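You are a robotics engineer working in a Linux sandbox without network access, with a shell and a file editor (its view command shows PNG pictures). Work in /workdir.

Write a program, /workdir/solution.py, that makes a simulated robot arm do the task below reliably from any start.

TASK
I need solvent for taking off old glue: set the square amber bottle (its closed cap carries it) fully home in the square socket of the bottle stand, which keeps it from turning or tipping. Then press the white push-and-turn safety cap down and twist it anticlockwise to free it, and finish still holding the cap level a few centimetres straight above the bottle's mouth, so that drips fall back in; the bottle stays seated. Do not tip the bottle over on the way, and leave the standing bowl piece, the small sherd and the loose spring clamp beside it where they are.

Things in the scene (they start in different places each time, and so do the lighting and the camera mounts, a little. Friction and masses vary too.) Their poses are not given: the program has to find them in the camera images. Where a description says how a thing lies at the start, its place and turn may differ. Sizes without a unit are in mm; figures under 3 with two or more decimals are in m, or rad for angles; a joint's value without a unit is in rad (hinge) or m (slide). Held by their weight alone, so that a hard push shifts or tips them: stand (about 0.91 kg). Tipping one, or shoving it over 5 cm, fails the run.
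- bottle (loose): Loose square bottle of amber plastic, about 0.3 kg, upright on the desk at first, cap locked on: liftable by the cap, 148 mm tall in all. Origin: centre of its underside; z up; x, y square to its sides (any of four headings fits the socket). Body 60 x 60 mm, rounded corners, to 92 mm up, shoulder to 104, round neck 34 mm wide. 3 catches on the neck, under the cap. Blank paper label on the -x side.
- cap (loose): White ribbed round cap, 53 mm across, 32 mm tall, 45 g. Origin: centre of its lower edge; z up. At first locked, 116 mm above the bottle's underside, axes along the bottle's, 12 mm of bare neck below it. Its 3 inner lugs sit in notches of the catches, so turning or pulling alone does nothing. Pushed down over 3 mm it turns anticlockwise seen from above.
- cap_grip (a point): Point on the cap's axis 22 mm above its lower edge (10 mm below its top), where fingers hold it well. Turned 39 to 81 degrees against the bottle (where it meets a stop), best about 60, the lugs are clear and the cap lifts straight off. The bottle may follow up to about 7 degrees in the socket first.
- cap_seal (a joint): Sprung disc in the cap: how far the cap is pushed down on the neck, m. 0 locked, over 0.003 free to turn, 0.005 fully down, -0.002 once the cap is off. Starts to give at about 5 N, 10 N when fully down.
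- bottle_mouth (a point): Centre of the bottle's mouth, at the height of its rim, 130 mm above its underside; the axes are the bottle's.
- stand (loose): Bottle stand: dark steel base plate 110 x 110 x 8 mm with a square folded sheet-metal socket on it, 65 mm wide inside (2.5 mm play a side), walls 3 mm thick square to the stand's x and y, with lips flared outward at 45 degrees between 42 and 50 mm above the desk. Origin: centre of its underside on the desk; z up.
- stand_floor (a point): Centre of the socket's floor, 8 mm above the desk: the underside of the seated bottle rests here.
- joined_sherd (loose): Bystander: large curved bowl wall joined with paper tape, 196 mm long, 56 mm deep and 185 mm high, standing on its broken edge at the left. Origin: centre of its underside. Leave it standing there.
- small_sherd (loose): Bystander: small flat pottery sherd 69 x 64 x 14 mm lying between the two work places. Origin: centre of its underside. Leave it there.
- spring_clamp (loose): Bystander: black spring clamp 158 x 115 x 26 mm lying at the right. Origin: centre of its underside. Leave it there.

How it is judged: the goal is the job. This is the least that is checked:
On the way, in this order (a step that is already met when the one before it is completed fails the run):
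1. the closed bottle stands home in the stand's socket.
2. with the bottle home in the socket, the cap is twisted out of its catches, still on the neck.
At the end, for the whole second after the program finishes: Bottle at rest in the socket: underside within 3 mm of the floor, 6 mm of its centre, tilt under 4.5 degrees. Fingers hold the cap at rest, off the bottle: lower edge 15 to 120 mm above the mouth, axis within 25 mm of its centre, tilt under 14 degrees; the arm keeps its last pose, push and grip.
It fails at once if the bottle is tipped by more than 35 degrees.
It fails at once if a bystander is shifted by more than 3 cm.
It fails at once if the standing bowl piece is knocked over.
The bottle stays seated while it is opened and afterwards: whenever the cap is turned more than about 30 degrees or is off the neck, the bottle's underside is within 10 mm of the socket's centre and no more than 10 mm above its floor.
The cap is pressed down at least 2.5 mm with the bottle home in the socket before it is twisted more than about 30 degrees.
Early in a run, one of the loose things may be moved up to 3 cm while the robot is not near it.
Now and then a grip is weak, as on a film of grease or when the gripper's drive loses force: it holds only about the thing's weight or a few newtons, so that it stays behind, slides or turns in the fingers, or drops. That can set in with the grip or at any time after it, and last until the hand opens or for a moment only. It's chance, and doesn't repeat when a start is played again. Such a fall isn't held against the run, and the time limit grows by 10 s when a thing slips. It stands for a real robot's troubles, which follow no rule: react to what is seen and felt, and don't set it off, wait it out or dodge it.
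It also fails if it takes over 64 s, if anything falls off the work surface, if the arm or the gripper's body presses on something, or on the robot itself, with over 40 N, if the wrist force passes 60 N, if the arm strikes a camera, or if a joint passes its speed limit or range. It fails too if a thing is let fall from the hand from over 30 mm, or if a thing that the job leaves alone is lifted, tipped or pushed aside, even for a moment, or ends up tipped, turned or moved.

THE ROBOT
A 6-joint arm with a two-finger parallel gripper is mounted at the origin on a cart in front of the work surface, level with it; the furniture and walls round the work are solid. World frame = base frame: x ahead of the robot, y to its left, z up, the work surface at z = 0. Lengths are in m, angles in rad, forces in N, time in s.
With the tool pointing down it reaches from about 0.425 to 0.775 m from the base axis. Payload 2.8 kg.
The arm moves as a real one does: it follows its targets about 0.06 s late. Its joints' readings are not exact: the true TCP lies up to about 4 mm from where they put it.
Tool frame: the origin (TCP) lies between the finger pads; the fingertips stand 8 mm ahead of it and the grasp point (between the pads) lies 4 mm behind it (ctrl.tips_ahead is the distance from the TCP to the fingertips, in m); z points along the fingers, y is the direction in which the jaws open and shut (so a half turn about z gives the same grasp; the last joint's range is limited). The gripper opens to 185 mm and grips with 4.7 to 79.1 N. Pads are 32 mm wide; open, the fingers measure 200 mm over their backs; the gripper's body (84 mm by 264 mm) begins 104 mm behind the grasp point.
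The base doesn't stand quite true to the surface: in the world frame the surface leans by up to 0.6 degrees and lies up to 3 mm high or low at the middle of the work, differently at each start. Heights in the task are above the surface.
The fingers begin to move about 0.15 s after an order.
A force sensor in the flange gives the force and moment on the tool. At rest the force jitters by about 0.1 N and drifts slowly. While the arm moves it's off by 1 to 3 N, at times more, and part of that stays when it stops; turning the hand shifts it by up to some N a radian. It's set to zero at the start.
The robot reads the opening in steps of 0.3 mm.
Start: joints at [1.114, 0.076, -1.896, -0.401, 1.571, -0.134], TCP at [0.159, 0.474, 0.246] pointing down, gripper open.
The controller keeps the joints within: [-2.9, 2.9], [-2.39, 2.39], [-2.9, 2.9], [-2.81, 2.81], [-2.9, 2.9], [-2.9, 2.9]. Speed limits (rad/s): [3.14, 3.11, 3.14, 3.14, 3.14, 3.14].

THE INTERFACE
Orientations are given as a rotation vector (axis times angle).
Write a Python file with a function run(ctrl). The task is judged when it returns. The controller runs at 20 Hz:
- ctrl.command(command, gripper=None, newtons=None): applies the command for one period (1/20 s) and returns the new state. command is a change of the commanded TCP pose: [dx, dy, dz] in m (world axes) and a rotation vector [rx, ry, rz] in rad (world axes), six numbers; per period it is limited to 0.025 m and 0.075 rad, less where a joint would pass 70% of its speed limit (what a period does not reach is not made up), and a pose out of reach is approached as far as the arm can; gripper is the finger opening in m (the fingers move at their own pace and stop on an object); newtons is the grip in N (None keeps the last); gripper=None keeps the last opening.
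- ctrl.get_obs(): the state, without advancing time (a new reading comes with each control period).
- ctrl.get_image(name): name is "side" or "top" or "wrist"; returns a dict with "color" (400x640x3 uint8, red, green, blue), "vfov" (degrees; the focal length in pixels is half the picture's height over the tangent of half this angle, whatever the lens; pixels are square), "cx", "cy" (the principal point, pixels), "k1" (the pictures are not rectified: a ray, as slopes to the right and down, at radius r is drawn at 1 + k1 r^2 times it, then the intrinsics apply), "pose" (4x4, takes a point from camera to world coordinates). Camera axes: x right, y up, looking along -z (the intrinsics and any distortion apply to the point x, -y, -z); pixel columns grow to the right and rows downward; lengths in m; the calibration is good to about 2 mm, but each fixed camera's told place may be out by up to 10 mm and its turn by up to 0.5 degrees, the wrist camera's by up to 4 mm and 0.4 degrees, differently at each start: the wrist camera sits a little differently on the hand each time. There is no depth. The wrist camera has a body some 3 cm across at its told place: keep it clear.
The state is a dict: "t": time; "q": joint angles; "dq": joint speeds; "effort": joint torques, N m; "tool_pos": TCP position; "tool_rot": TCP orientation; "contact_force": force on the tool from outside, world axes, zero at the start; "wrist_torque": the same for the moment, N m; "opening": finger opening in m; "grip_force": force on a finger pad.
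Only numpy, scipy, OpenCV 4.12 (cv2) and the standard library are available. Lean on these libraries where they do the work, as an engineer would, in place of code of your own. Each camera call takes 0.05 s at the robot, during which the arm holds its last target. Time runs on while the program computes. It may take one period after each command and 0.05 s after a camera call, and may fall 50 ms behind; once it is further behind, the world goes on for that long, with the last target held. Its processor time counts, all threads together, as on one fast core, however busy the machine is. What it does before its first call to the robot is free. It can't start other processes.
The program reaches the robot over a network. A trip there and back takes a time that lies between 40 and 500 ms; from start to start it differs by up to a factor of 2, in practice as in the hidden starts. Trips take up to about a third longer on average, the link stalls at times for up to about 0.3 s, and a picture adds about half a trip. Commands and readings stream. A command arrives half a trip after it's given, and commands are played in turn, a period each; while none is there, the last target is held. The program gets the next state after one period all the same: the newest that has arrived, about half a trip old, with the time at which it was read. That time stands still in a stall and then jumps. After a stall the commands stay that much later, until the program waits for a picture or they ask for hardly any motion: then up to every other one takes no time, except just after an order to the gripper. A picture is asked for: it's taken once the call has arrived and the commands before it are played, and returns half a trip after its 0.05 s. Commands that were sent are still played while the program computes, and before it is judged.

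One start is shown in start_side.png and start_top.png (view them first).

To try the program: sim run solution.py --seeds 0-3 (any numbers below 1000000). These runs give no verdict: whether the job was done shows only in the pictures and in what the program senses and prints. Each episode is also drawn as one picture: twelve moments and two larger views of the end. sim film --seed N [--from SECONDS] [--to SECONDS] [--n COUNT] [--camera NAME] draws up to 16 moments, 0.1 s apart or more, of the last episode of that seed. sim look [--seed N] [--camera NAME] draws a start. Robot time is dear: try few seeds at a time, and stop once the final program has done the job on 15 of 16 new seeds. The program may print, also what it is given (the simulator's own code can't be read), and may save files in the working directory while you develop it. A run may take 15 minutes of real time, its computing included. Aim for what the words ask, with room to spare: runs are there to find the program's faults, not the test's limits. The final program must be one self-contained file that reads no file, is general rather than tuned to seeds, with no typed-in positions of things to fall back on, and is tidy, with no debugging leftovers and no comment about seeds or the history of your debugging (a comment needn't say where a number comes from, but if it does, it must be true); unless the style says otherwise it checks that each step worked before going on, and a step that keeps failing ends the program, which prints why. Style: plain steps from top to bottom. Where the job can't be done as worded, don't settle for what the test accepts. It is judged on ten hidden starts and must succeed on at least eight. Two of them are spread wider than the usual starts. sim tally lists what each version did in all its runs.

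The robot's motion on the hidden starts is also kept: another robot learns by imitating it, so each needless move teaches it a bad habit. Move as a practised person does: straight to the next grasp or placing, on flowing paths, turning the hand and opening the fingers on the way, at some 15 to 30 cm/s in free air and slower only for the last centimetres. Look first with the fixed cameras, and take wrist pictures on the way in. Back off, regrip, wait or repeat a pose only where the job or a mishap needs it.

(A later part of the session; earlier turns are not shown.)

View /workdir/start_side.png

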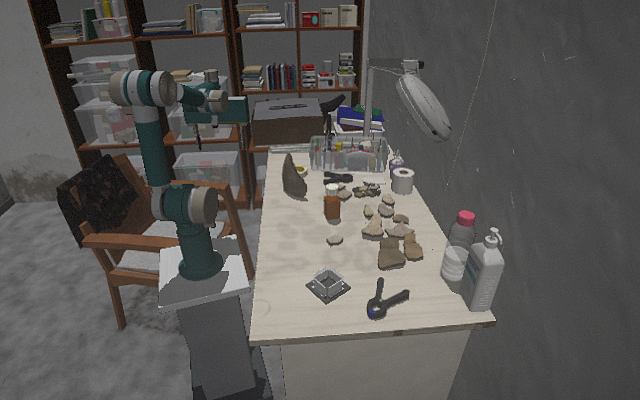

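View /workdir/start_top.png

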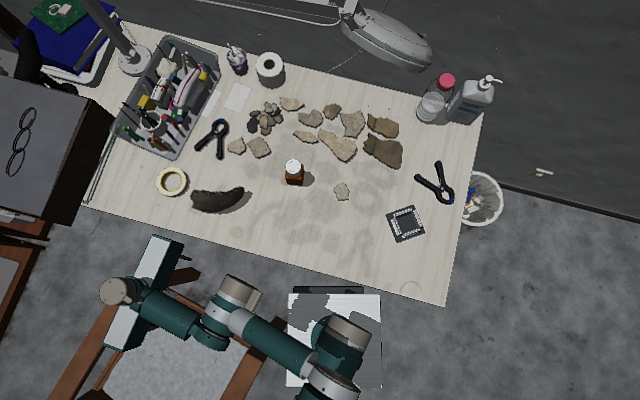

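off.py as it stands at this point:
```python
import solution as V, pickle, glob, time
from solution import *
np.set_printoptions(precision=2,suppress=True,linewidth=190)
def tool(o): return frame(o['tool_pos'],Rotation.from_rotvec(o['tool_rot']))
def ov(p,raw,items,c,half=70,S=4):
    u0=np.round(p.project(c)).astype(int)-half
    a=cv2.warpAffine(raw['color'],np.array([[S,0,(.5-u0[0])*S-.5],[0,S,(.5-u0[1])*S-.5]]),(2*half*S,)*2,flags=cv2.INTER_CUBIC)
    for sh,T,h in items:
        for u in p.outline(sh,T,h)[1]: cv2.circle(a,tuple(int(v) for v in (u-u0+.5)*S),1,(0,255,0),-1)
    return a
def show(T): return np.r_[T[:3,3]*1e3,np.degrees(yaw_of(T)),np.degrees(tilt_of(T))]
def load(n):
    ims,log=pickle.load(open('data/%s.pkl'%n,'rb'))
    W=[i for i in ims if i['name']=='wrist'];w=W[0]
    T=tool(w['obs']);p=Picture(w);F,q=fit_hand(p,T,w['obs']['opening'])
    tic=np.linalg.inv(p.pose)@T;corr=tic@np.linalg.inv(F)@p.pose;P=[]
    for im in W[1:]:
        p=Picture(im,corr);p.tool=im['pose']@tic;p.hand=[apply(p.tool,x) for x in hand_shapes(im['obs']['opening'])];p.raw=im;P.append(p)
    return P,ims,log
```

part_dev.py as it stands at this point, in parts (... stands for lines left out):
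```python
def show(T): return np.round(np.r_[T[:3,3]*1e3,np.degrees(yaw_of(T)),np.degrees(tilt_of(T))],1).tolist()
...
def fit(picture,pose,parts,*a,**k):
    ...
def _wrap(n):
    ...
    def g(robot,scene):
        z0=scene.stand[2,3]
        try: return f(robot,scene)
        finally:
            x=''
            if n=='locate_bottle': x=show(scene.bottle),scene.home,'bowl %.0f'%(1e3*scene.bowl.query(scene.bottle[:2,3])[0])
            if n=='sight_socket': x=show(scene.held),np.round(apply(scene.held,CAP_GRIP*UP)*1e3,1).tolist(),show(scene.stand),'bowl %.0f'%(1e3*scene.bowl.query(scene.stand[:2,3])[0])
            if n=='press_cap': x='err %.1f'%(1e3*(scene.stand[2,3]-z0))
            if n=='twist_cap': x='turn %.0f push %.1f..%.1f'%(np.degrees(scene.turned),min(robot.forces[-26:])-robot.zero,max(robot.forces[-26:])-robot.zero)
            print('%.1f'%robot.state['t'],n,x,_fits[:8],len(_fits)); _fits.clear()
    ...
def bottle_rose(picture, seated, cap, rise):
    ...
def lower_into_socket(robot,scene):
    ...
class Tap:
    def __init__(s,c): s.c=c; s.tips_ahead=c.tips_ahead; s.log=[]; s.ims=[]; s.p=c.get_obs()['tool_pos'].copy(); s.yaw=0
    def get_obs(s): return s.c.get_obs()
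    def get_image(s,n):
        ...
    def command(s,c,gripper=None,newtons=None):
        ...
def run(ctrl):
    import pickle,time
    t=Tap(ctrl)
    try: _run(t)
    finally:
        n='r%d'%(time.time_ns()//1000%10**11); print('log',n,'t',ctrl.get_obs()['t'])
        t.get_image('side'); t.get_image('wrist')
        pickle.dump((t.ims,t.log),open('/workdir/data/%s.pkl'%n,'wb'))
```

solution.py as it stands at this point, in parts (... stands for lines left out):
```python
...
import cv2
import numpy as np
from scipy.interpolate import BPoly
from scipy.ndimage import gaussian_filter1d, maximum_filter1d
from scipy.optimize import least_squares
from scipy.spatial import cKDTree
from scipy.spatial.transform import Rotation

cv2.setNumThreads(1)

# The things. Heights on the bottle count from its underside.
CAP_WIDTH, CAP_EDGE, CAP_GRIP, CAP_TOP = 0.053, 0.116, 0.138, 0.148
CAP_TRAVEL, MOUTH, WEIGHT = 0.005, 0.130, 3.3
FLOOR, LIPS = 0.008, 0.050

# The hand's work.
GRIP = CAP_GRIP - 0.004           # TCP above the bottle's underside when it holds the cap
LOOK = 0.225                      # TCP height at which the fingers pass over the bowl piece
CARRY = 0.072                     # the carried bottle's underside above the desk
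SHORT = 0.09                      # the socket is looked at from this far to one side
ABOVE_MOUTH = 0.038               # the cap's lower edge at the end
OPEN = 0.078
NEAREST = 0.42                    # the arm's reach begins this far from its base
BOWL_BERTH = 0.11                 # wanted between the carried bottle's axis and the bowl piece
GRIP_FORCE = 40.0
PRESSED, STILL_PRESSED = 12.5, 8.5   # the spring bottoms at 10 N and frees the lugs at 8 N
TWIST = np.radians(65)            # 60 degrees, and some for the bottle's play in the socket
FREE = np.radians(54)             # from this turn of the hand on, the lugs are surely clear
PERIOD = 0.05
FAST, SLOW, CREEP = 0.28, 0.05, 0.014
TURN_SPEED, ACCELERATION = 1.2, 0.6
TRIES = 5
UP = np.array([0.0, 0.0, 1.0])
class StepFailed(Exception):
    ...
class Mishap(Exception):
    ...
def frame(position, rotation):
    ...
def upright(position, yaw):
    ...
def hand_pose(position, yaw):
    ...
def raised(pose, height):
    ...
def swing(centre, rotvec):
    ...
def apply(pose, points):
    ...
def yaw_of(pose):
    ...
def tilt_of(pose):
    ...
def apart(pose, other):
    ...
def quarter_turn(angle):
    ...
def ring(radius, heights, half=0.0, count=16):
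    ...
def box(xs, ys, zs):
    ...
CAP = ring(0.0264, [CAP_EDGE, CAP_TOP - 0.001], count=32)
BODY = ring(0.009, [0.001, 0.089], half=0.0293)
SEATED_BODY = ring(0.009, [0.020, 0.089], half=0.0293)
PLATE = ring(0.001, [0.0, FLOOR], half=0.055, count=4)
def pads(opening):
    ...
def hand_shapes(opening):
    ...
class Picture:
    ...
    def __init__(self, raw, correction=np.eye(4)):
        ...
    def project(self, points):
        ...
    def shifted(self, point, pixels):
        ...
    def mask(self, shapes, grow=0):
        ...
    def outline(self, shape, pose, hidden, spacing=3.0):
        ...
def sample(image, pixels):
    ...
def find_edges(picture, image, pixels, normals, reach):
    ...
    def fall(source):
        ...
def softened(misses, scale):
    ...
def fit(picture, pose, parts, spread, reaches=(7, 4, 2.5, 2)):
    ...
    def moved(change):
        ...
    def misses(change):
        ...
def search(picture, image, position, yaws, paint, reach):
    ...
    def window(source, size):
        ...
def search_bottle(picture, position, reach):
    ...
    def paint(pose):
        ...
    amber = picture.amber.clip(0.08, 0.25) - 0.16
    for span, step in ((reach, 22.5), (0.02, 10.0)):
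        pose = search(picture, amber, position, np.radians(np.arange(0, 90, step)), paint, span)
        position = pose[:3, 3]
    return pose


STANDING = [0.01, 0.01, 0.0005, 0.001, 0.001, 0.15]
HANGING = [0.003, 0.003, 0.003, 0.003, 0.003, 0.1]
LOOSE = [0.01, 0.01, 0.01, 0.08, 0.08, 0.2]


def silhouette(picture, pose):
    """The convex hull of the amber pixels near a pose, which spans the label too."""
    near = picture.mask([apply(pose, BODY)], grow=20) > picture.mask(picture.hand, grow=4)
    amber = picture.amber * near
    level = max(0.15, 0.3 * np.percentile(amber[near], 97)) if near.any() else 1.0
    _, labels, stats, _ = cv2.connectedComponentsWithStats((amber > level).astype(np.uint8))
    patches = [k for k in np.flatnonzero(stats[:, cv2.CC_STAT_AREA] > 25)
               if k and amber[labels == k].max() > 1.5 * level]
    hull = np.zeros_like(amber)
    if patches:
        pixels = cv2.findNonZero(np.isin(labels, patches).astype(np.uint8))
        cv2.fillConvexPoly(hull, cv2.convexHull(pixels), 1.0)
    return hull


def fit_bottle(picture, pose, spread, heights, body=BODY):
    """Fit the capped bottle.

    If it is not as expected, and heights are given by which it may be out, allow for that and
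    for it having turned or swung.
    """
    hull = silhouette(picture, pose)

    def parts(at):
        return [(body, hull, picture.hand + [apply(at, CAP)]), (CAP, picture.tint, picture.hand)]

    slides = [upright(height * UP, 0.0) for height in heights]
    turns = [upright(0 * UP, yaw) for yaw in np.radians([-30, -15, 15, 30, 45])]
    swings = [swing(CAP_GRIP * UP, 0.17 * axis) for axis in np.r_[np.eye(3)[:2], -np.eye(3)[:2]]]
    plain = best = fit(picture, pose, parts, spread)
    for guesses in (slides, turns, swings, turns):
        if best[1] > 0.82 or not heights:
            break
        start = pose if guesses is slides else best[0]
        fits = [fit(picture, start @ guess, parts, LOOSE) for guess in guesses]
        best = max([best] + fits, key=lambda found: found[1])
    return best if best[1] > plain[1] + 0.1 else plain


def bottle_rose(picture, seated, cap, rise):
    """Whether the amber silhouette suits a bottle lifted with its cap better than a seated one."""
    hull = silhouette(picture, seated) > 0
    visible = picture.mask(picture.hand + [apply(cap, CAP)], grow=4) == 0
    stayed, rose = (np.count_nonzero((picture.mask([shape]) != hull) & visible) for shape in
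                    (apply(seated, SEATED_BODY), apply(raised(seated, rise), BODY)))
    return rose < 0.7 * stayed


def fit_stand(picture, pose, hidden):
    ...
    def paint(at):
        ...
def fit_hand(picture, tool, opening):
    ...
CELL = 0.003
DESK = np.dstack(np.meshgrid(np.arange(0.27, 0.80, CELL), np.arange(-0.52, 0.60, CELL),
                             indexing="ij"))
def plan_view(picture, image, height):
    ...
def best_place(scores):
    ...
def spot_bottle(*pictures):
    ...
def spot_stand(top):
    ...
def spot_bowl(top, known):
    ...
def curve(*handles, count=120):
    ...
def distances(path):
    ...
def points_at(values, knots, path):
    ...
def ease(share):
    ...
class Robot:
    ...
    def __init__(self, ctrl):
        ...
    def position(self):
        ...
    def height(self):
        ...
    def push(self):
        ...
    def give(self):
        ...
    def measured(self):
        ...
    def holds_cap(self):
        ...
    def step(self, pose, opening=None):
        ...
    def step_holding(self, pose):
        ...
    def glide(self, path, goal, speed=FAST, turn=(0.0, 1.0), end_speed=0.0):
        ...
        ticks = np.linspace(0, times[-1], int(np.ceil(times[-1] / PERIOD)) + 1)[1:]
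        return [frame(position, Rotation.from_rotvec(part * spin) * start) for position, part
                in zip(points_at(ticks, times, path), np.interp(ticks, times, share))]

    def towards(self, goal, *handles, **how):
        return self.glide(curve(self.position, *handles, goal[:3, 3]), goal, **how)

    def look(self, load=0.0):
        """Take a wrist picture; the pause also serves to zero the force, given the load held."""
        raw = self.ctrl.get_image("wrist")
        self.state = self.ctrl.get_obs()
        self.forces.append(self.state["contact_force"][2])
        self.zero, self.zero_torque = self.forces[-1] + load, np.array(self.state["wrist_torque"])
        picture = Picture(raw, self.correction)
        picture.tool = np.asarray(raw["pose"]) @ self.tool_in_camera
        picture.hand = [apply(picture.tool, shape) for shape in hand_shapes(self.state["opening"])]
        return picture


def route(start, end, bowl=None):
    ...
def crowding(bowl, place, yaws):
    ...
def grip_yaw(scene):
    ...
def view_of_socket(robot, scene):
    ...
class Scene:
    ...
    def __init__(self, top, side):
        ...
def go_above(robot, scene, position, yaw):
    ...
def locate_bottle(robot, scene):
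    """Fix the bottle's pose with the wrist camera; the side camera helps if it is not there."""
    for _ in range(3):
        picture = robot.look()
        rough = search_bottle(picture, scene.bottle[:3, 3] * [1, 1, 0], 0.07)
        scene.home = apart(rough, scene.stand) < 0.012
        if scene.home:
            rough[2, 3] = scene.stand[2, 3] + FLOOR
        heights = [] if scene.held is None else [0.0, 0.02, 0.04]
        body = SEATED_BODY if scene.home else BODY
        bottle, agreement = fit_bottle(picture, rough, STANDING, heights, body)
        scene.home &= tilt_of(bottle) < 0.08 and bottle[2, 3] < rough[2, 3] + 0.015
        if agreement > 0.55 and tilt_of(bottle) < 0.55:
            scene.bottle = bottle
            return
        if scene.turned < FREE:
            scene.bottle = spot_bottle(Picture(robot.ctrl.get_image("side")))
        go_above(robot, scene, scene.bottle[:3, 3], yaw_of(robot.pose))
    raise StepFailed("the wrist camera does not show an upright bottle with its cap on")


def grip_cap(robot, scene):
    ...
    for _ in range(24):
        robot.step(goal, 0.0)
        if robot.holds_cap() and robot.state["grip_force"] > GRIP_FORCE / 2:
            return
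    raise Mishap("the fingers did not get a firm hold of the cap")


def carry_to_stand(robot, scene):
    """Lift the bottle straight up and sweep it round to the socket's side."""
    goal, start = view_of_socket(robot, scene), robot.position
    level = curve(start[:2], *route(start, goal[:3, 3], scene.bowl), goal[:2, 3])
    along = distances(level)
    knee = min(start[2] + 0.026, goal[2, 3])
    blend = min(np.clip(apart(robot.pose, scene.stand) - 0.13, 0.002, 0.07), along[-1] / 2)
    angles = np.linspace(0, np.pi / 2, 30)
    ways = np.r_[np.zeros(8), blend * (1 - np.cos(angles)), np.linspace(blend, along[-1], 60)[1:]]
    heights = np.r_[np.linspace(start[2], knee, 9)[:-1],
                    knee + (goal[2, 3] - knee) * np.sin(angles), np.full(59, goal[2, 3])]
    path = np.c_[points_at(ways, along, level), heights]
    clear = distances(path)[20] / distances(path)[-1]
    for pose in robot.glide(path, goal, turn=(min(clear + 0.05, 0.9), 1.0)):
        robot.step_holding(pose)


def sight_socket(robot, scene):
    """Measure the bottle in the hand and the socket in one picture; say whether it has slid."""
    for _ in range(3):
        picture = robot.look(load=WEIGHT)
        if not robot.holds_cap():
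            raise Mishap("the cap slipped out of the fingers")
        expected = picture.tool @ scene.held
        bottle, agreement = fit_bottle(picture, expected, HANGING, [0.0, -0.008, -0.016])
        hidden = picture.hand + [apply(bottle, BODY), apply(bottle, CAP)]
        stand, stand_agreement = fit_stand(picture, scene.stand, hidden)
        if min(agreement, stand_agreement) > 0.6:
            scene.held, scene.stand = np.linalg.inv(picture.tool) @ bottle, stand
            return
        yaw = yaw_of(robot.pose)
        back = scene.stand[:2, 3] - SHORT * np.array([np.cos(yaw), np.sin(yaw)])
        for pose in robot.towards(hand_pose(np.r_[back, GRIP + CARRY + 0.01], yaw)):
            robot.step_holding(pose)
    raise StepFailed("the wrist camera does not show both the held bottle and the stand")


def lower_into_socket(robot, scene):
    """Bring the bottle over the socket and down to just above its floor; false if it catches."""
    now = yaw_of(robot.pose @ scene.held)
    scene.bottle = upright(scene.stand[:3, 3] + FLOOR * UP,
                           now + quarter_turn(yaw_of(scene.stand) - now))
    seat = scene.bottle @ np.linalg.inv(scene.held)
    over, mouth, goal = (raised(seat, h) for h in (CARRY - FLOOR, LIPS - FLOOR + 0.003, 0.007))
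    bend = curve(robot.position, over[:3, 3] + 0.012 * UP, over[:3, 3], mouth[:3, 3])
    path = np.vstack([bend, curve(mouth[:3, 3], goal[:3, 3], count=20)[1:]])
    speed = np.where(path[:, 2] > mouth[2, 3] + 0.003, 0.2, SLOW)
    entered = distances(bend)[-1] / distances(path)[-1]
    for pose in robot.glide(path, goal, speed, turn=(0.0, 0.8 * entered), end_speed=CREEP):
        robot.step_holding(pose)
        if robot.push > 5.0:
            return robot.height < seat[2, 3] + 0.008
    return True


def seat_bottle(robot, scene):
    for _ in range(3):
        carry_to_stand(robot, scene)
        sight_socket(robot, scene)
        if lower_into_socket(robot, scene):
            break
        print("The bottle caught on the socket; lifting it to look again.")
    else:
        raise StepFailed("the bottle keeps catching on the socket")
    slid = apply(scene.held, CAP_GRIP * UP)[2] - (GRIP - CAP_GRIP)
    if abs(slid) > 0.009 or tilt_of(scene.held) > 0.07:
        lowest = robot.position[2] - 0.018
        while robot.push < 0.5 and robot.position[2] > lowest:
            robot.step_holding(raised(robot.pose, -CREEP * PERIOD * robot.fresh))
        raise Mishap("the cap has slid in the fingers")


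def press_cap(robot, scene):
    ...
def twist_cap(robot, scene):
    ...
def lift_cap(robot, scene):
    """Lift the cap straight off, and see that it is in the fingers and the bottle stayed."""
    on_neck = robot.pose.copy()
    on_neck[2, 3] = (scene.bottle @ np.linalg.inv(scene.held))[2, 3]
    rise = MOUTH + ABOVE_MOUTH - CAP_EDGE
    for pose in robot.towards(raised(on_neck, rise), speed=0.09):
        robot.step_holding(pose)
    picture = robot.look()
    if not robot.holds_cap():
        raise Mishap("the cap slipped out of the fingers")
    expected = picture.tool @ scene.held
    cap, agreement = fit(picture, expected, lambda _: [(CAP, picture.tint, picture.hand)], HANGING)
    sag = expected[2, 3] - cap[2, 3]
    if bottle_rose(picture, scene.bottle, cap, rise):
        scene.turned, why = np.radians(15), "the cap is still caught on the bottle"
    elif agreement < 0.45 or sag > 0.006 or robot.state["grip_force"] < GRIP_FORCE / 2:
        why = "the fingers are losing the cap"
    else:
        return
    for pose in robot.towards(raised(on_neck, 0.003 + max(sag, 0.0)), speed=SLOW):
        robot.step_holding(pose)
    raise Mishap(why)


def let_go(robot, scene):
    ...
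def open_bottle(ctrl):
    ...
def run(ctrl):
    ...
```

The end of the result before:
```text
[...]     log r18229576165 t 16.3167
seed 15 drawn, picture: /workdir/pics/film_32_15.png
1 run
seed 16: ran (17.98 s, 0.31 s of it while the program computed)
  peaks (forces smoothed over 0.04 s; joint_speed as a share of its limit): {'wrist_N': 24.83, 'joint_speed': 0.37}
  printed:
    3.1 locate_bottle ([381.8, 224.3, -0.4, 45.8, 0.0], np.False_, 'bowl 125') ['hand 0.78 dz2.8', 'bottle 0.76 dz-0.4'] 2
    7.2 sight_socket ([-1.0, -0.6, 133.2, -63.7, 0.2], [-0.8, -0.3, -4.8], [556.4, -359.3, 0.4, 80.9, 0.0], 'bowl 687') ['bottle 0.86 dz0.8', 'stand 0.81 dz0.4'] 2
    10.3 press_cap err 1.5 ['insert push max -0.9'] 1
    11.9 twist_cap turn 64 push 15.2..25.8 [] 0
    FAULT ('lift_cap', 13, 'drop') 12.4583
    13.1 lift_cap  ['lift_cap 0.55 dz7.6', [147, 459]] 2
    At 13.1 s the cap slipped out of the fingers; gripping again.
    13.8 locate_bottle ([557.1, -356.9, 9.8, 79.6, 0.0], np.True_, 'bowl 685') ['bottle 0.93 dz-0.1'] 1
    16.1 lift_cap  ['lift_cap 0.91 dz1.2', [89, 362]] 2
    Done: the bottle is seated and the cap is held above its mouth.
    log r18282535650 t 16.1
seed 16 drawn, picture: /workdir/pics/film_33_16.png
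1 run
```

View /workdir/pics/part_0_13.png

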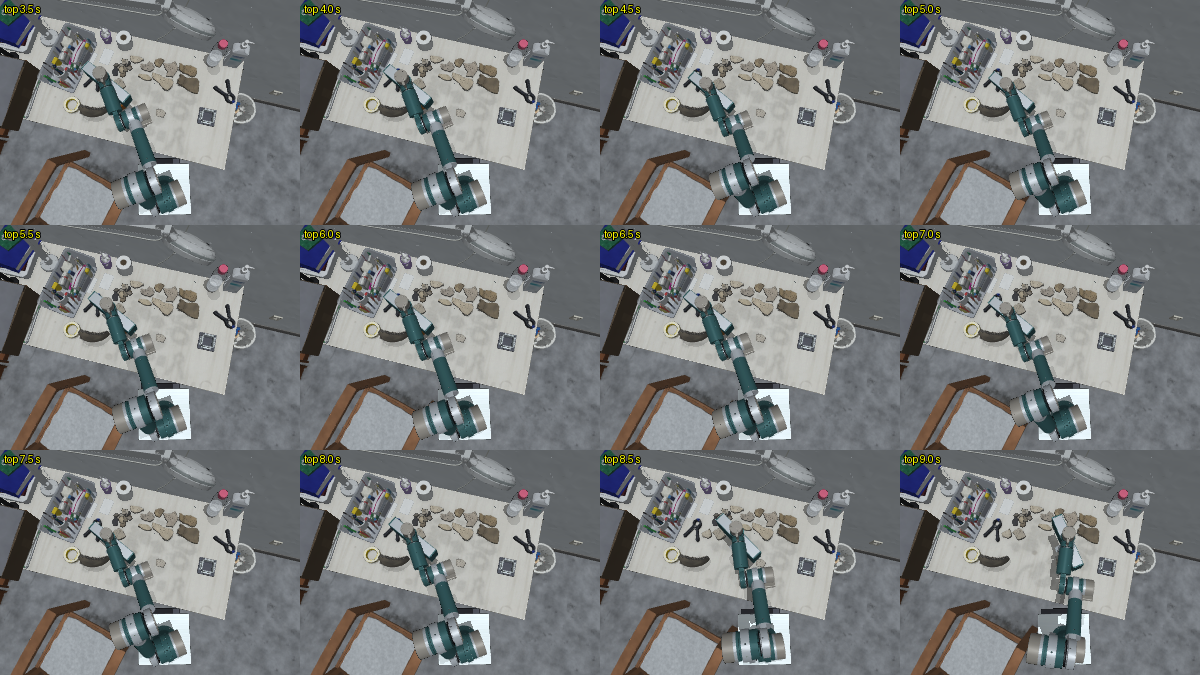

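```bash
cd /workdir; cat > t7.py <<'E'
from off import *
A=[]
P,ims,log=load('r18180570613')
P2,_,_=load('r18229576165');P3,_,_=load('r17894699035')
for p in P[1:-1]+P2[-3:-1]+P3[-2:-1]:
    A.append(cv2.resize(p.raw['color'][90:310,220:440],None,fx=2,fy=2,interpolation=cv2.INTER_CUBIC))
print(len(A))
while len(A)%4:A.append(0*A[0])
cv2.imwrite('pics/w.png',np.vstack([np.hstack(A[i:i+4]) for i in range(0,len(A),4)])[...,::-1])
E
python3 t7.py
```

View /workdir/pics/w.png

View /workdir/pics/film_31_14.png

```text
10
```

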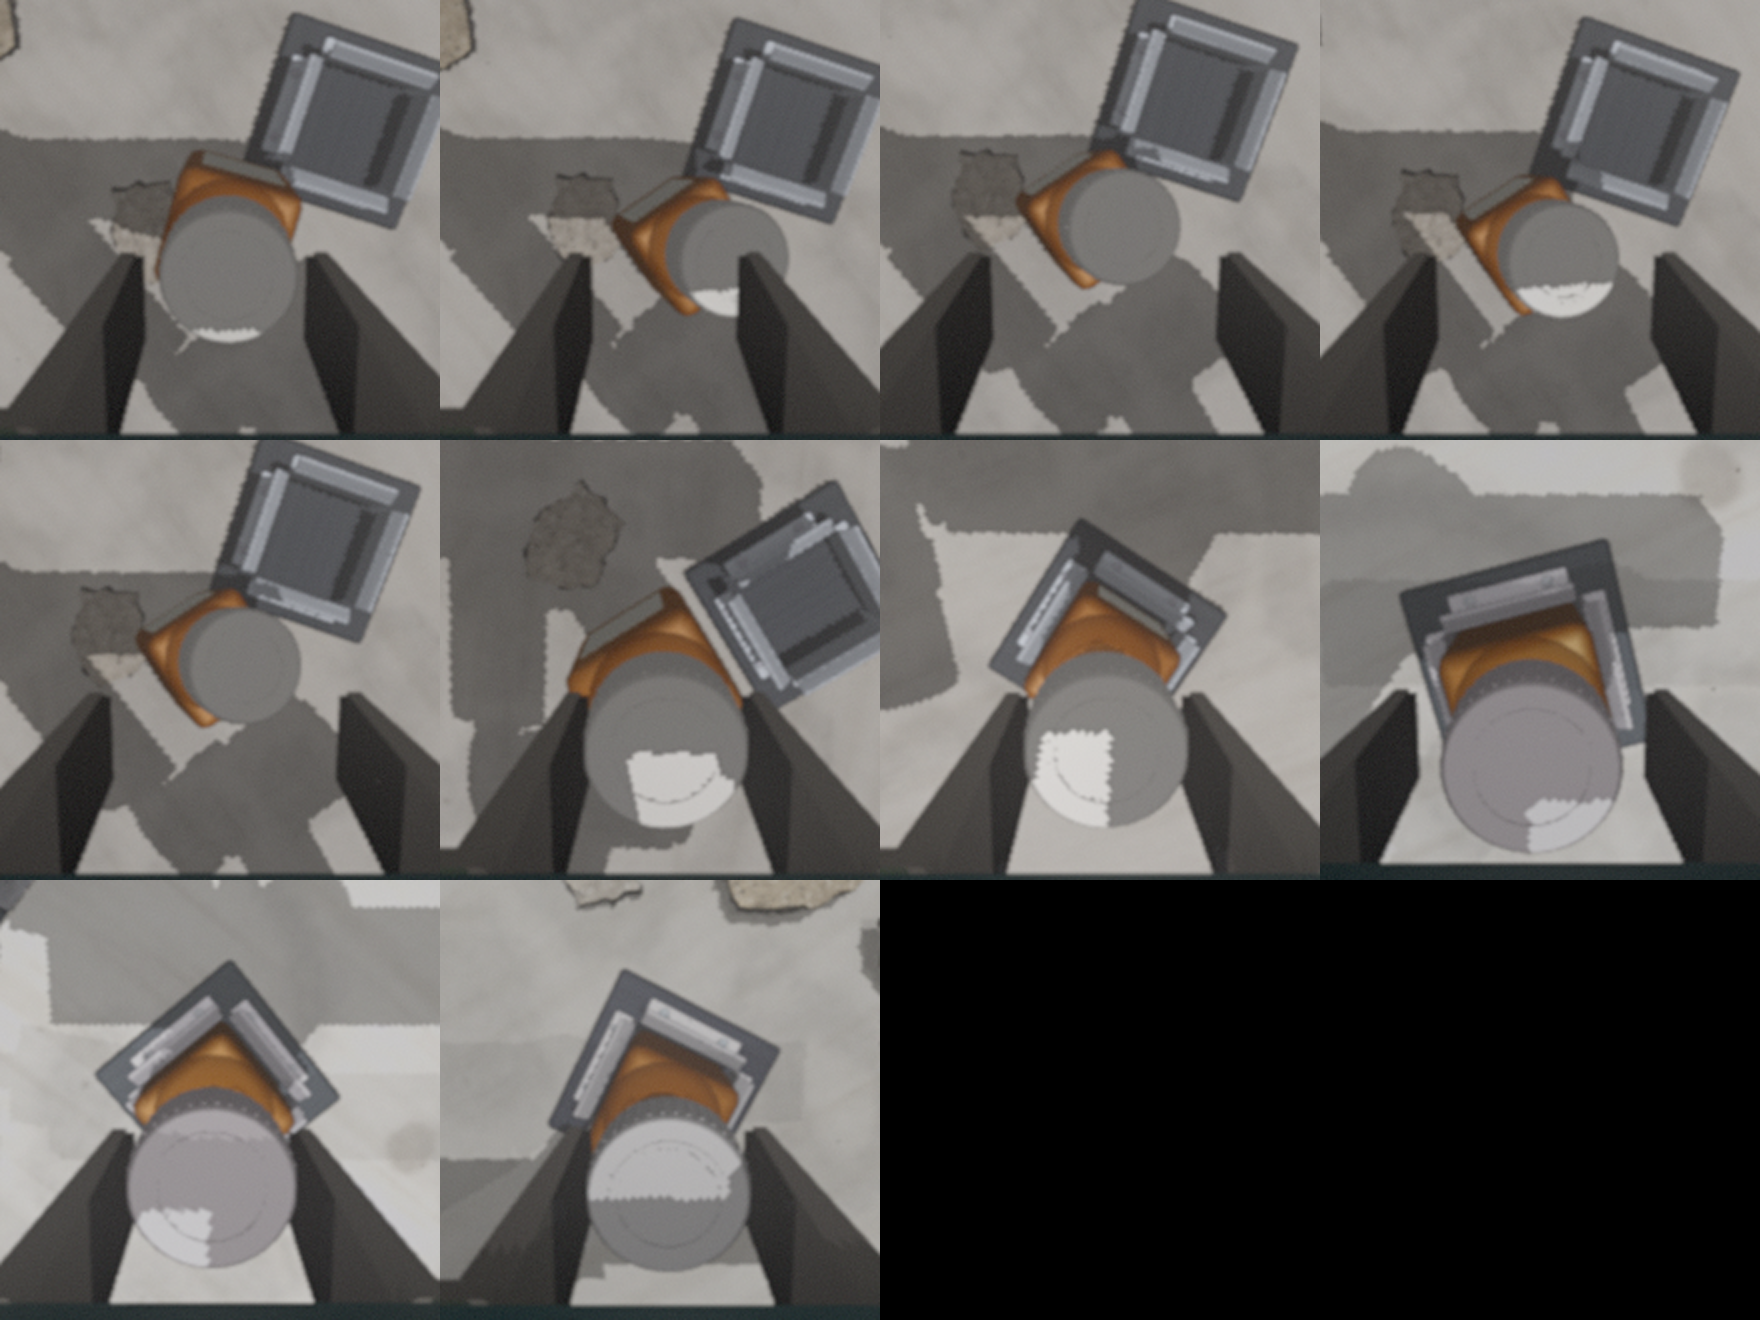

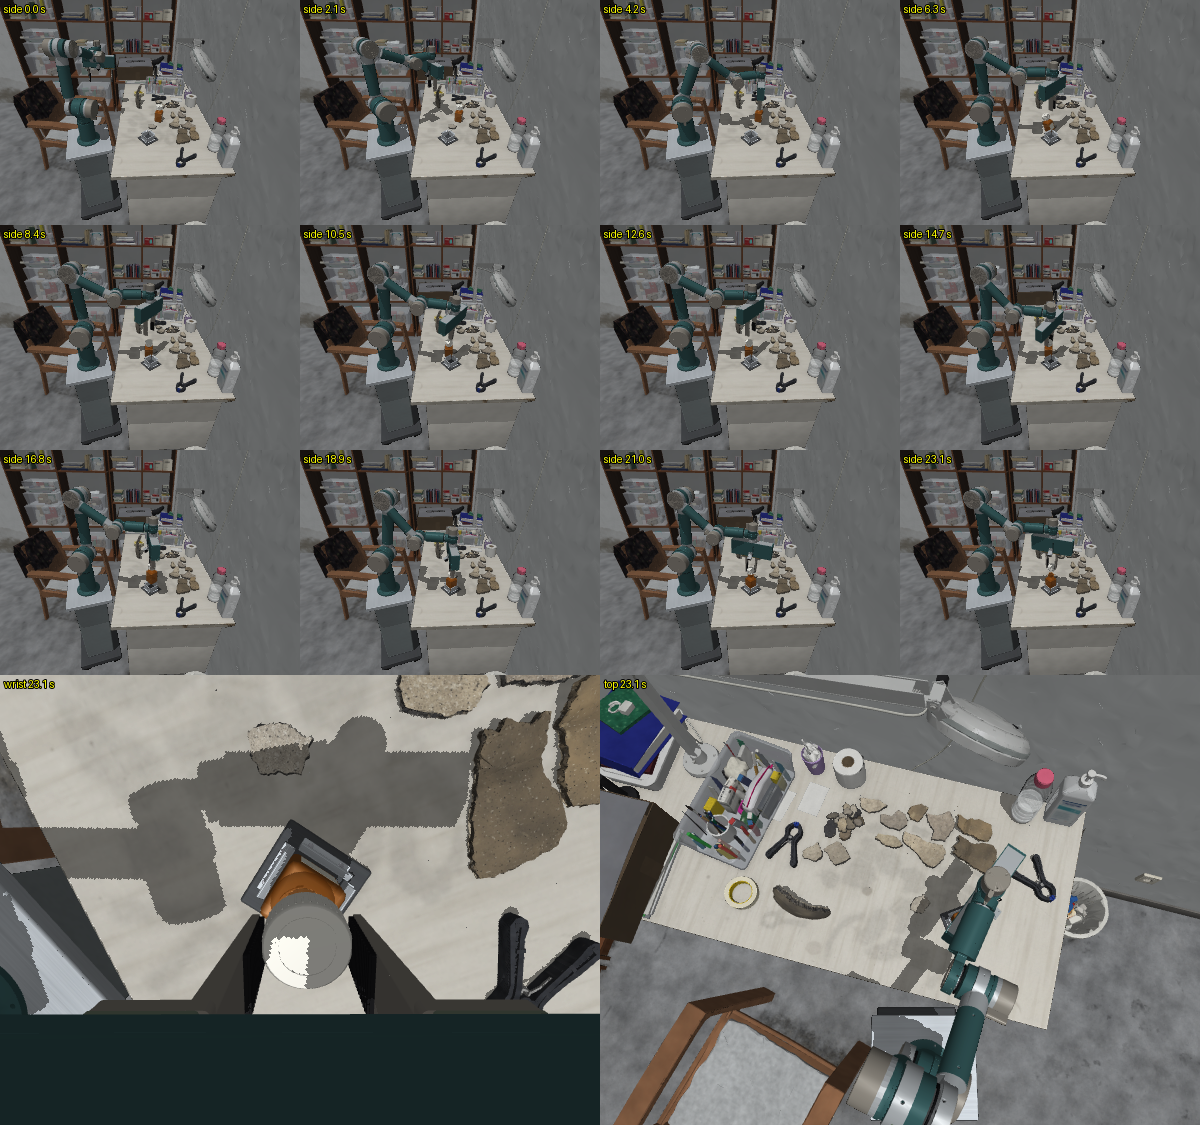

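```bash
cd /workdir; python3 - <<'E'
s=open('solution.py').read()
def rep(a,b):
    global s
    assert a in s,a
    s=s.replace(a,b)
a=s.index("STANDING = [");b=s.index("def silhouette")
s=s[:a]+'''def leans(height, angles, count):
    """Tilts in several directions about a point on the bottle's axis."""
    return [swing(height * UP, angle * np.array([np.cos(way), np.sin(way), 0.0]))
            for angle in angles for way in np.arange(count) * 2 * np.pi / count]


# Spreads for fitting the bottle.
STANDING = [0.01, 0.01, 0.0005, 0.001, 0.001, 0.15]
HANGING = [0.003, 0.003, 0.003, 0.003, 0.003, 0.1]
LEANING = [0.01, 0.01, 0.0005, 0.08, 0.08, 0.2]
LOOSE = [0.01, 0.01, 0.01, 0.08, 0.08, 0.2]

# Rounds of guesses, with their spreads, for a bottle that has slid in the fingers or fallen.
TURNS = [upright(0 * UP, yaw) for yaw in np.radians([0, -30, -15, 15, 30, 45])]
SLID = [([upright(drop * UP, 0.0) for drop in (0.0, -0.008, -0.016)], LOOSE), (TURNS, LOOSE),
        (leans(CAP_GRIP, [0.17], 4), LOOSE), (TURNS, LOOSE)]
FALLEN = [([np.eye(4)] + [raised(lean, 0.005) for lean in leans(0.07, [0.2], 8)], LEANING),
          (TURNS, LEANING), (leans(0.07, [0.14], 6), LEANING),
          ([upright(height * UP, 0.0) for height in (0.0, 0.02, 0.04)], LOOSE), (TURNS, LOOSE)]


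'''+s[b:]
a=s.index("def fit_bottle");b=s.index("def bottle_rose")
s=s[:a]+'''def fit_bottle(picture, pose, spread, upsets, body=BODY):
    """Fit the capped bottle; if it is not as expected, work through the rounds of upsets."""
    hull = silhouette(picture, pose)

    def parts(at):
        return [(body, hull, picture.hand + [apply(at, CAP)]), (CAP, picture.tint, picture.hand)]

    plain = fit(picture, pose, parts, spread)
    if plain[1] > 0.78:
        return plain
    best = (pose, 0.0)
    for guesses, freedom in upsets:
        fits = [fit(picture, best[0] @ guess, parts, freedom) for guess in guesses]
        best = max([best] + fits, key=lambda found: found[1])
        if best[1] > 0.78:
            break
    return best if best[1] > plain[1] + 0.1 else plain


'''+s[b:]
rep('''        heights = [] if scene.held is None else [0.0, 0.02, 0.04]
''','''        upsets = [] if scene.held is None else FALLEN
''')
rep("STANDING, heights, body","STANDING, upsets, body")
rep("HANGING, [0.0, -0.008, -0.016])","HANGING, SLID)")
open('solution.py','w').write(s)
E
cat > t8.py <<'E'
from off import *
P,ims,log=load('r18180570613');A=[]
for p in P[2:6]:
    t=time.time();r=search_bottle(p,p.tool[:3,3]*[1,1,0],.07);b,q=fit_bottle(p,r,STANDING,FALLEN);print(show(r),show(b),apply(b,.138*UP)*1e3,q,time.time()-t)
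    A.append(ov(p,p.raw,[(BODY,b,p.hand+[apply(b,CAP)]),(CAP,b,p.hand)],b[:3,3]+.1*UP,60,4))
cv2.imwrite('pics/w.png',np.hstack(A)[...,::-1])
for f in sorted(glob.glob('data/r*.pkl'))[9:]:
    ims,log=pickle.load(open(f,'rb'));W=[i for i in ims if i['name']=='wrist']
    print(f,np.array([i['obs']['contact_force'][2] for i in W]))
E
python3 t8.py
```

View /workdir/pics/w.png

```text
[435.49 -31.87   0.    70.     0.  ] [448.73 -18.57   5.    69.78  13.52] [440.24 -49.69 139.18] 0.9021739130434783 0.29462623596191406
[439.11 -34.01   0.    70.     0.  ] [447.24 -18.8    5.84  71.12  13.37] [440.52 -49.99 140.1 ] 0.9423076923076923 0.28250789642333984
[439.56 -31.88   0.    60.     0.  ] [449.37 -19.49   6.67  70.91  13.31] [440.61 -50.03 140.97] 0.9134615384615384 0.30707311630249023
[439.57 -34.41   0.    70.     0.  ] [447.85 -19.21   6.99  70.76  13.27] [440.59 -50.03 141.31] 0.9142857142857143 0.30783677101135254
data/r17884964750.pkl [-0.05 -0.67 -4.13 -0.82 -1.87]
data/r17886339076.pkl [ 0.01 -0.38 -3.44 -0.58 -0.26]
data/r17887125382.pkl [ 0.13  0.11 -3.72 -0.63 -0.81]
data/r17894699035.pkl [ 0.12 -0.86 -5.12 -1.19 -1.67]
data/r17917645933.pkl [-0.14 -0.51 -3.12 -0.39 -0.91]
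data/r17923991629.pkl [-0.11 -0.03 -4.07 -1.45 -1.09]
data/r17933334901.pkl [-0.01  0.21 -3.59 -1.22 -0.68]
data/r17952177031.pkl [ 0.07  0.37  0.08 -4.27 -0.19 -0.56]
data/r18117868152.pkl [-0.01 -0.66 -4.85 -0.39 -1.1  -1.82]
data/r18180570613.pkl [-0.12 -0.05  0.12 -0.99  0.33 -0.09 -0.13 -3.02 -0.55 -0.85]
data/r18229576165.pkl [-0.01  0.67 -3.85  0.79 -0.35 -0.18]
data/r18282535650.pkl [-0.17  0.7  -3.36 -0.26 -1.   -0.47 -0.82]
```

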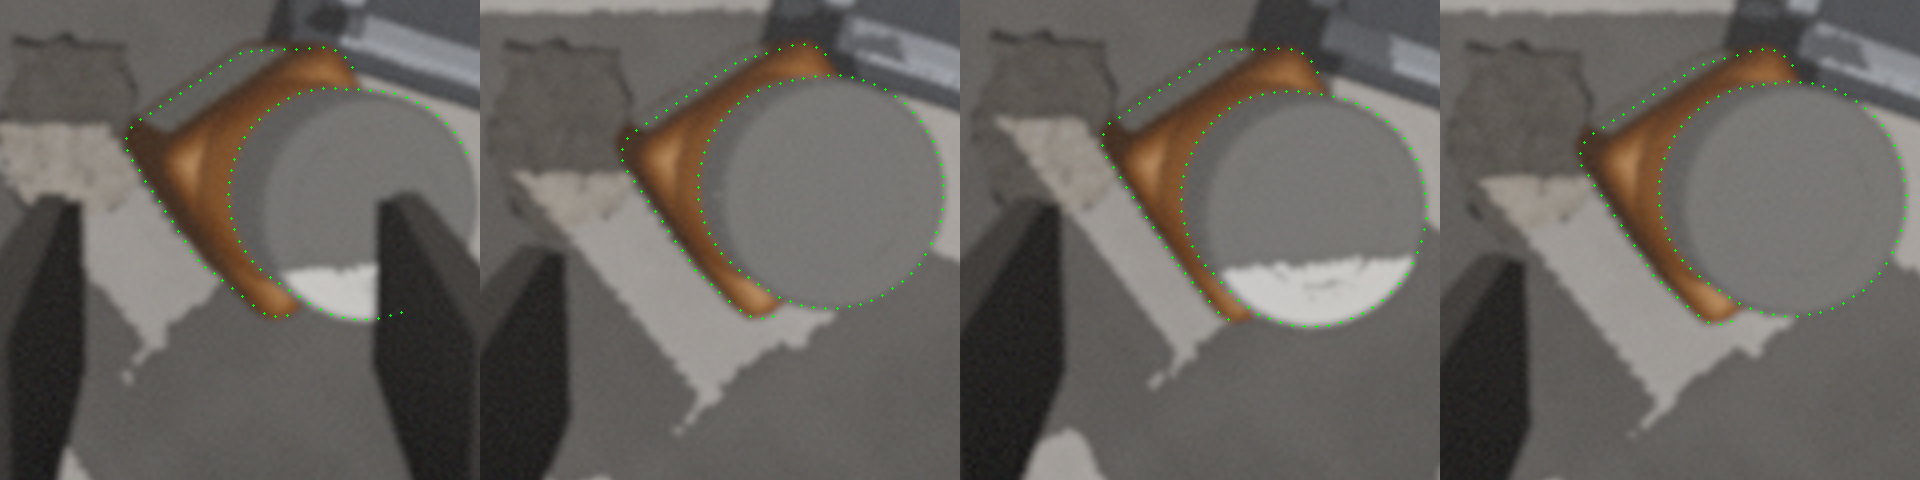

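```bash
cd /workdir; python3 - <<'E'
s=open('solution.py').read()
def rep(a,b):
    global s
    assert a in s,a
    s=s.replace(a,b)
rep("0.005, 0.130, 3.3","0.005, 0.130, 3.6")
rep("    if plain[1] > 0.78:\n","    if plain[1] > 0.88:\n")
rep('''    def look(self, load=0.0):
        """Take a wrist picture; the pause also serves to zero the force, given the load held."""
''','''    def tare(self, load=0.0):
        """Zero the force sensor while at rest with a known load in the fingers."""
        self.zero, self.zero_torque = self.forces[-1] + load, np.array(self.state["wrist_torque"])

    def look(self):
''')
rep('''        self.zero, self.zero_torque = self.forces[-1] + load, np.array(self.state["wrist_torque"])
        picture =''','''        picture =''')
rep('''        picture = robot.look()
        rough''','''        picture = robot.look()
        robot.tare()
        rough''')
rep('''        picture = robot.look(load=WEIGHT)
''','''        picture = robot.look()
        robot.tare(WEIGHT)
''')
rep('''        if min(agreement, stand_agreement) > 0.6:
''','''        in_fingers = np.linalg.norm(apply(bottle - expected, CAP_GRIP * UP)) < 0.025
        if in_fingers and min(agreement, stand_agreement) > 0.6:
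''')
rep("; say whether it has slid.",".")
rep("rose < 0.7 * stayed","rose < 0.85 * stayed")
rep("    if bottle_rose(picture","    if robot.push < -WEIGHT / 2 and bottle_rose(picture")
open('solution.py','w').write(s)
d=open('part_dev.py').read()
d=d.replace("            print('%.1f'%robot","            if n=='lift_cap': x='push %.1f grip %.0f'%(robot.push,robot.state['grip_force'])\n            print('%.1f'%robot")
open('part_dev.py','w').write(d)
E
t(){ (cat solution.py part_dev.py part_fault.py; echo "$2") > f$1.py; sim run f$1.py --seeds $1 > f$1.txt 2>&1; }
t 17 "FAULT=('none',8,'weak')
_tw=twist_cap
def twist_cap(robot,scene):
    if _F.get('sk'): return _tw(robot,scene)
    _F['sk']=1; scene.turned=FREE"; t 18 "FAULT=('carry_to_stand',22,'drop')"; t 19 "FAULT=('lower_into_socket',14,'drop')"; cat f17.txt f18.txt f19.txt
cat > pl.py <<'E'
import sys,pickle,numpy as np,cv2
W=1500;rows=[]
for n in sys.argv[1:]:
    ims,log=pickle.load(open('data/%s.pkl'%n,'rb'))
    t=np.array([l[3]['t'] for l in log]);m=np.array([l[3]['tool_pos'] for l in log]);c=np.array([l[4] for l in log]);p=np.array([l[0] for l in log])
    a=np.full((300,W+600,3),255,np.uint8)
    def line(x,y,col): cv2.polylines(a,[np.c_[x,y].astype(np.int32)],False,col,1,cv2.LINE_AA)
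    for k in range(0,16): cv2.line(a,(k*100,0),(k*100,300),(230,230,230))
    line(t*100,290-np.linalg.norm(c[:,:3],axis=1)*20*900,(255,0,0));line(t*100,290-m[:,2]*1000,(0,0,0));line(t*100,290-np.linalg.norm(c[:,3:],axis=1)*20*100,(0,160,0))
    line(W+300-m[:,1]*600,400-m[:,0]*600,(0,0,255));rows.append(a)
cv2.imwrite('pics/w.png',np.vstack(rows))
E
python3 pl.py r17917645933 r17923991629 r17933334901 r17894699035
```

View /workdir/pics/w.png

```text
seed 17: ran (19.62 s, 0.56 s of it while the program computed)
  peaks (forces smoothed over 0.04 s; joint_speed as a share of its limit): {'wrist_N': 31.27, 'joint_speed': 0.38}
  printed:
    3.6 locate_bottle ([415.5, -98.6, -0.6, 55.0, 0.0], np.False_, 'bowl 430') ['hand 1.00 dz3.3', 'bottle 0.89 dz-0.6'] 2
    6.5 sight_socket ([0.9, -0.4, 133.1, -35.0, 0.2], [0.4, -0.1, -4.9], [450.7, 160.5, -2.5, 83.1, 0.0], 'bowl 169') ['bottle 0.98 dz0.9', 'stand 1.00 dz-2.5'] 2
    9.2 press_cap err 4.0 ['insert push max -1.8'] 1
    11.3 lift_cap push -3.3 grip 40 ['lift_cap 1.00 dz-0.5', [306, 154]] 2
    At 11.3 s the cap is still caught on the bottle; gripping again.
    11.9 locate_bottle ([452.6, 162.1, 9.0, 82.7, 1.6], np.True_, 'bowl 167') ['bottle 0.68 dz0.2', 'bottle 0.90 dz-0.5', 'bottle 0.47 dz-1.0', 'bottle 0.58 dz-3.3', 'bottle 0.50 dz-3.4', 'bottle 0.40 dz-1.3', 'bottle 0.45 dz-1.9', 'bottle 0.62 dz-1.1'] 10
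    13.2 press_cap err 1.7 [] 0
    13.6 twist_cap turn 20 push -0.5..19.3 [] 0
    At 13.6 s the fingers slipped on the cap while twisting; gripping again.
    14.2 locate_bottle ([450.9, 160.6, 10.7, -2.9, 0.0], np.True_, 'bowl 169') ['bottle 0.89 dz-0.4'] 1
    15.8 press_cap err -1.1 [] 0
    16.9 twist_cap turn 64 push 8.1..31.3 [] 0
    17.9 lift_cap push -0.6 grip 40 ['lift_cap 0.95 dz-1.2'] 1
    Done: the bottle is seated and the cap is held above its mouth.
    log r18405091715 t 17.9083
seed 17 drawn, picture: /workdir/pics/film_34_17.png
1 run
seed 18: ran (20.82 s, 1.09 s of it while the program computed)
  peaks (forces smoothed over 0.04 s; joint_speed as a share of its limit): {'wrist_N': 25.52, 'joint_speed': 0.49}
  printed:
    3.3 locate_bottle ([480.4, 173.1, 0.0, 59.5, 0.0], np.False_, 'bowl 142') ['hand 1.00 dz3.3', 'bottle 0.82 dz0.0'] 2
    FAULT ('carry_to_stand', 22, 'drop') 5.6167
    6.2 sight_socket ([0.0, -0.0, 134.0, -79.5, 0.0], [0.0, 0.0, -4.0], [501.0, -97.0, 0.0, 67.5, 0.0], 'bowl 413') [] 0
    At 6.2 s the cap slipped out of the fingers; gripping again.
    6.9 locate_bottle ([477.4, 48.1, 27.0, 17.7, 8.6], np.False_, 'bowl 266') ['bottle 0.62 dz0.0', 'bottle 0.76 dz0.0', 'bottle 0.57 dz-3.7', 'bottle 0.71 dz-4.2', 'bottle 0.52 dz-2.6', 'bottle 0.48 dz-1.6', 'bottle 0.65 dz-1.4', 'bottle 0.70 dz-0.9'] 25
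    At 9.7 s the fingers did not get a firm hold of the cap; gripping again.
    10.6 locate_bottle ([484.6, 45.8, 5.4, 104.6, 12.0], np.False_, 'bowl 269') ['bottle 0.25 dz0.0', 'bottle 0.55 dz0.1', 'bottle 0.45 dz0.4', 'bottle 0.46 dz-1.4', 'bottle 0.92 dz-1.0', 'bottle 0.89 dz-0.3', 'bottle 0.48 dz-0.8', 'bottle 0.35 dz-1.8'] 10
    13.6 sight_socket ([-1.8, 2.5, 134.4, -114.6, 1.1], [-0.6, -0.0, -3.5], [506.0, -77.8, -1.8, 67.2, 0.0], 'bowl 394') ['bottle 0.86 dz-1.3', 'bottle 0.99 dz-0.4', 'bottle 0.97 dz7.5', 'bottle 0.98 dz15.5', 'stand 0.99 dz-1.8'] 5
    16.4 press_cap err 2.7 ['insert push max -1.4'] 1
    18.0 twist_cap turn 65 push 18.8..25.0 [] 0
    19.0 lift_cap push -1.6 grip 40 ['lift_cap 0.95 dz-1.1'] 1
    Done: the bottle is seated and the cap is held above its mouth.
    log r18461747488 t 19.0333
seed 18 drawn, picture: /workdir/pics/film_35_18.png
1 run
seed 19: ran (14.91 s, 0.47 s of it while the program computed)
  peaks (forces smoothed over 0.04 s; joint_speed as a share of its limit): {'wrist_N': 18.33, 'joint_speed': 0.37}
  printed:
    3.2 locate_bottle ([507.0, 232.8, -0.3, 49.0, 0.0], np.False_, 'bowl 74') ['hand 0.95 dz0.5', 'bottle 0.93 dz-0.3'] 2
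    6.5 sight_socket ([-2.0, -0.0, 136.0, -86.7, 0.1], [-2.2, 0.1, -2.0], [525.3, -178.0, -5.7, 65.2, 0.0], 'bowl 482') ['bottle 0.93 dz-2.0', 'stand 1.00 dz-5.7'] 2
    FAULT ('lower_into_socket', 14, 'drop') 7.275
    At 7.8 s the cap slipped out of the fingers; gripping again.
    8.7 locate_bottle ([526.4, -176.5, 2.2, 66.7, 2.7], np.True_, 'bowl 481') ['insert push max 0.4', 'bottle 0.76 dz0.3', 'bottle 0.87 dz-0.1', 'bottle 0.51 dz-1.9', 'bottle 0.43 dz-0.6', 'bottle 0.50 dz-1.0', 'bottle 0.59 dz-2.0', 'bottle 0.54 dz-1.4'] 11
    10.6 press_cap err 2.3 [] 0
    12.2 twist_cap turn 65 push 14.6..16.3 [] 0
    13.2 lift_cap push -0.4 grip 40 ['lift_cap 0.88 dz0.6'] 1
    Done: the bottle is seated and the cap is held above its mouth.
    log r18515309511 t 13.2
seed 19 drawn, picture: /workdir/pics/film_36_19.png
1 run
```

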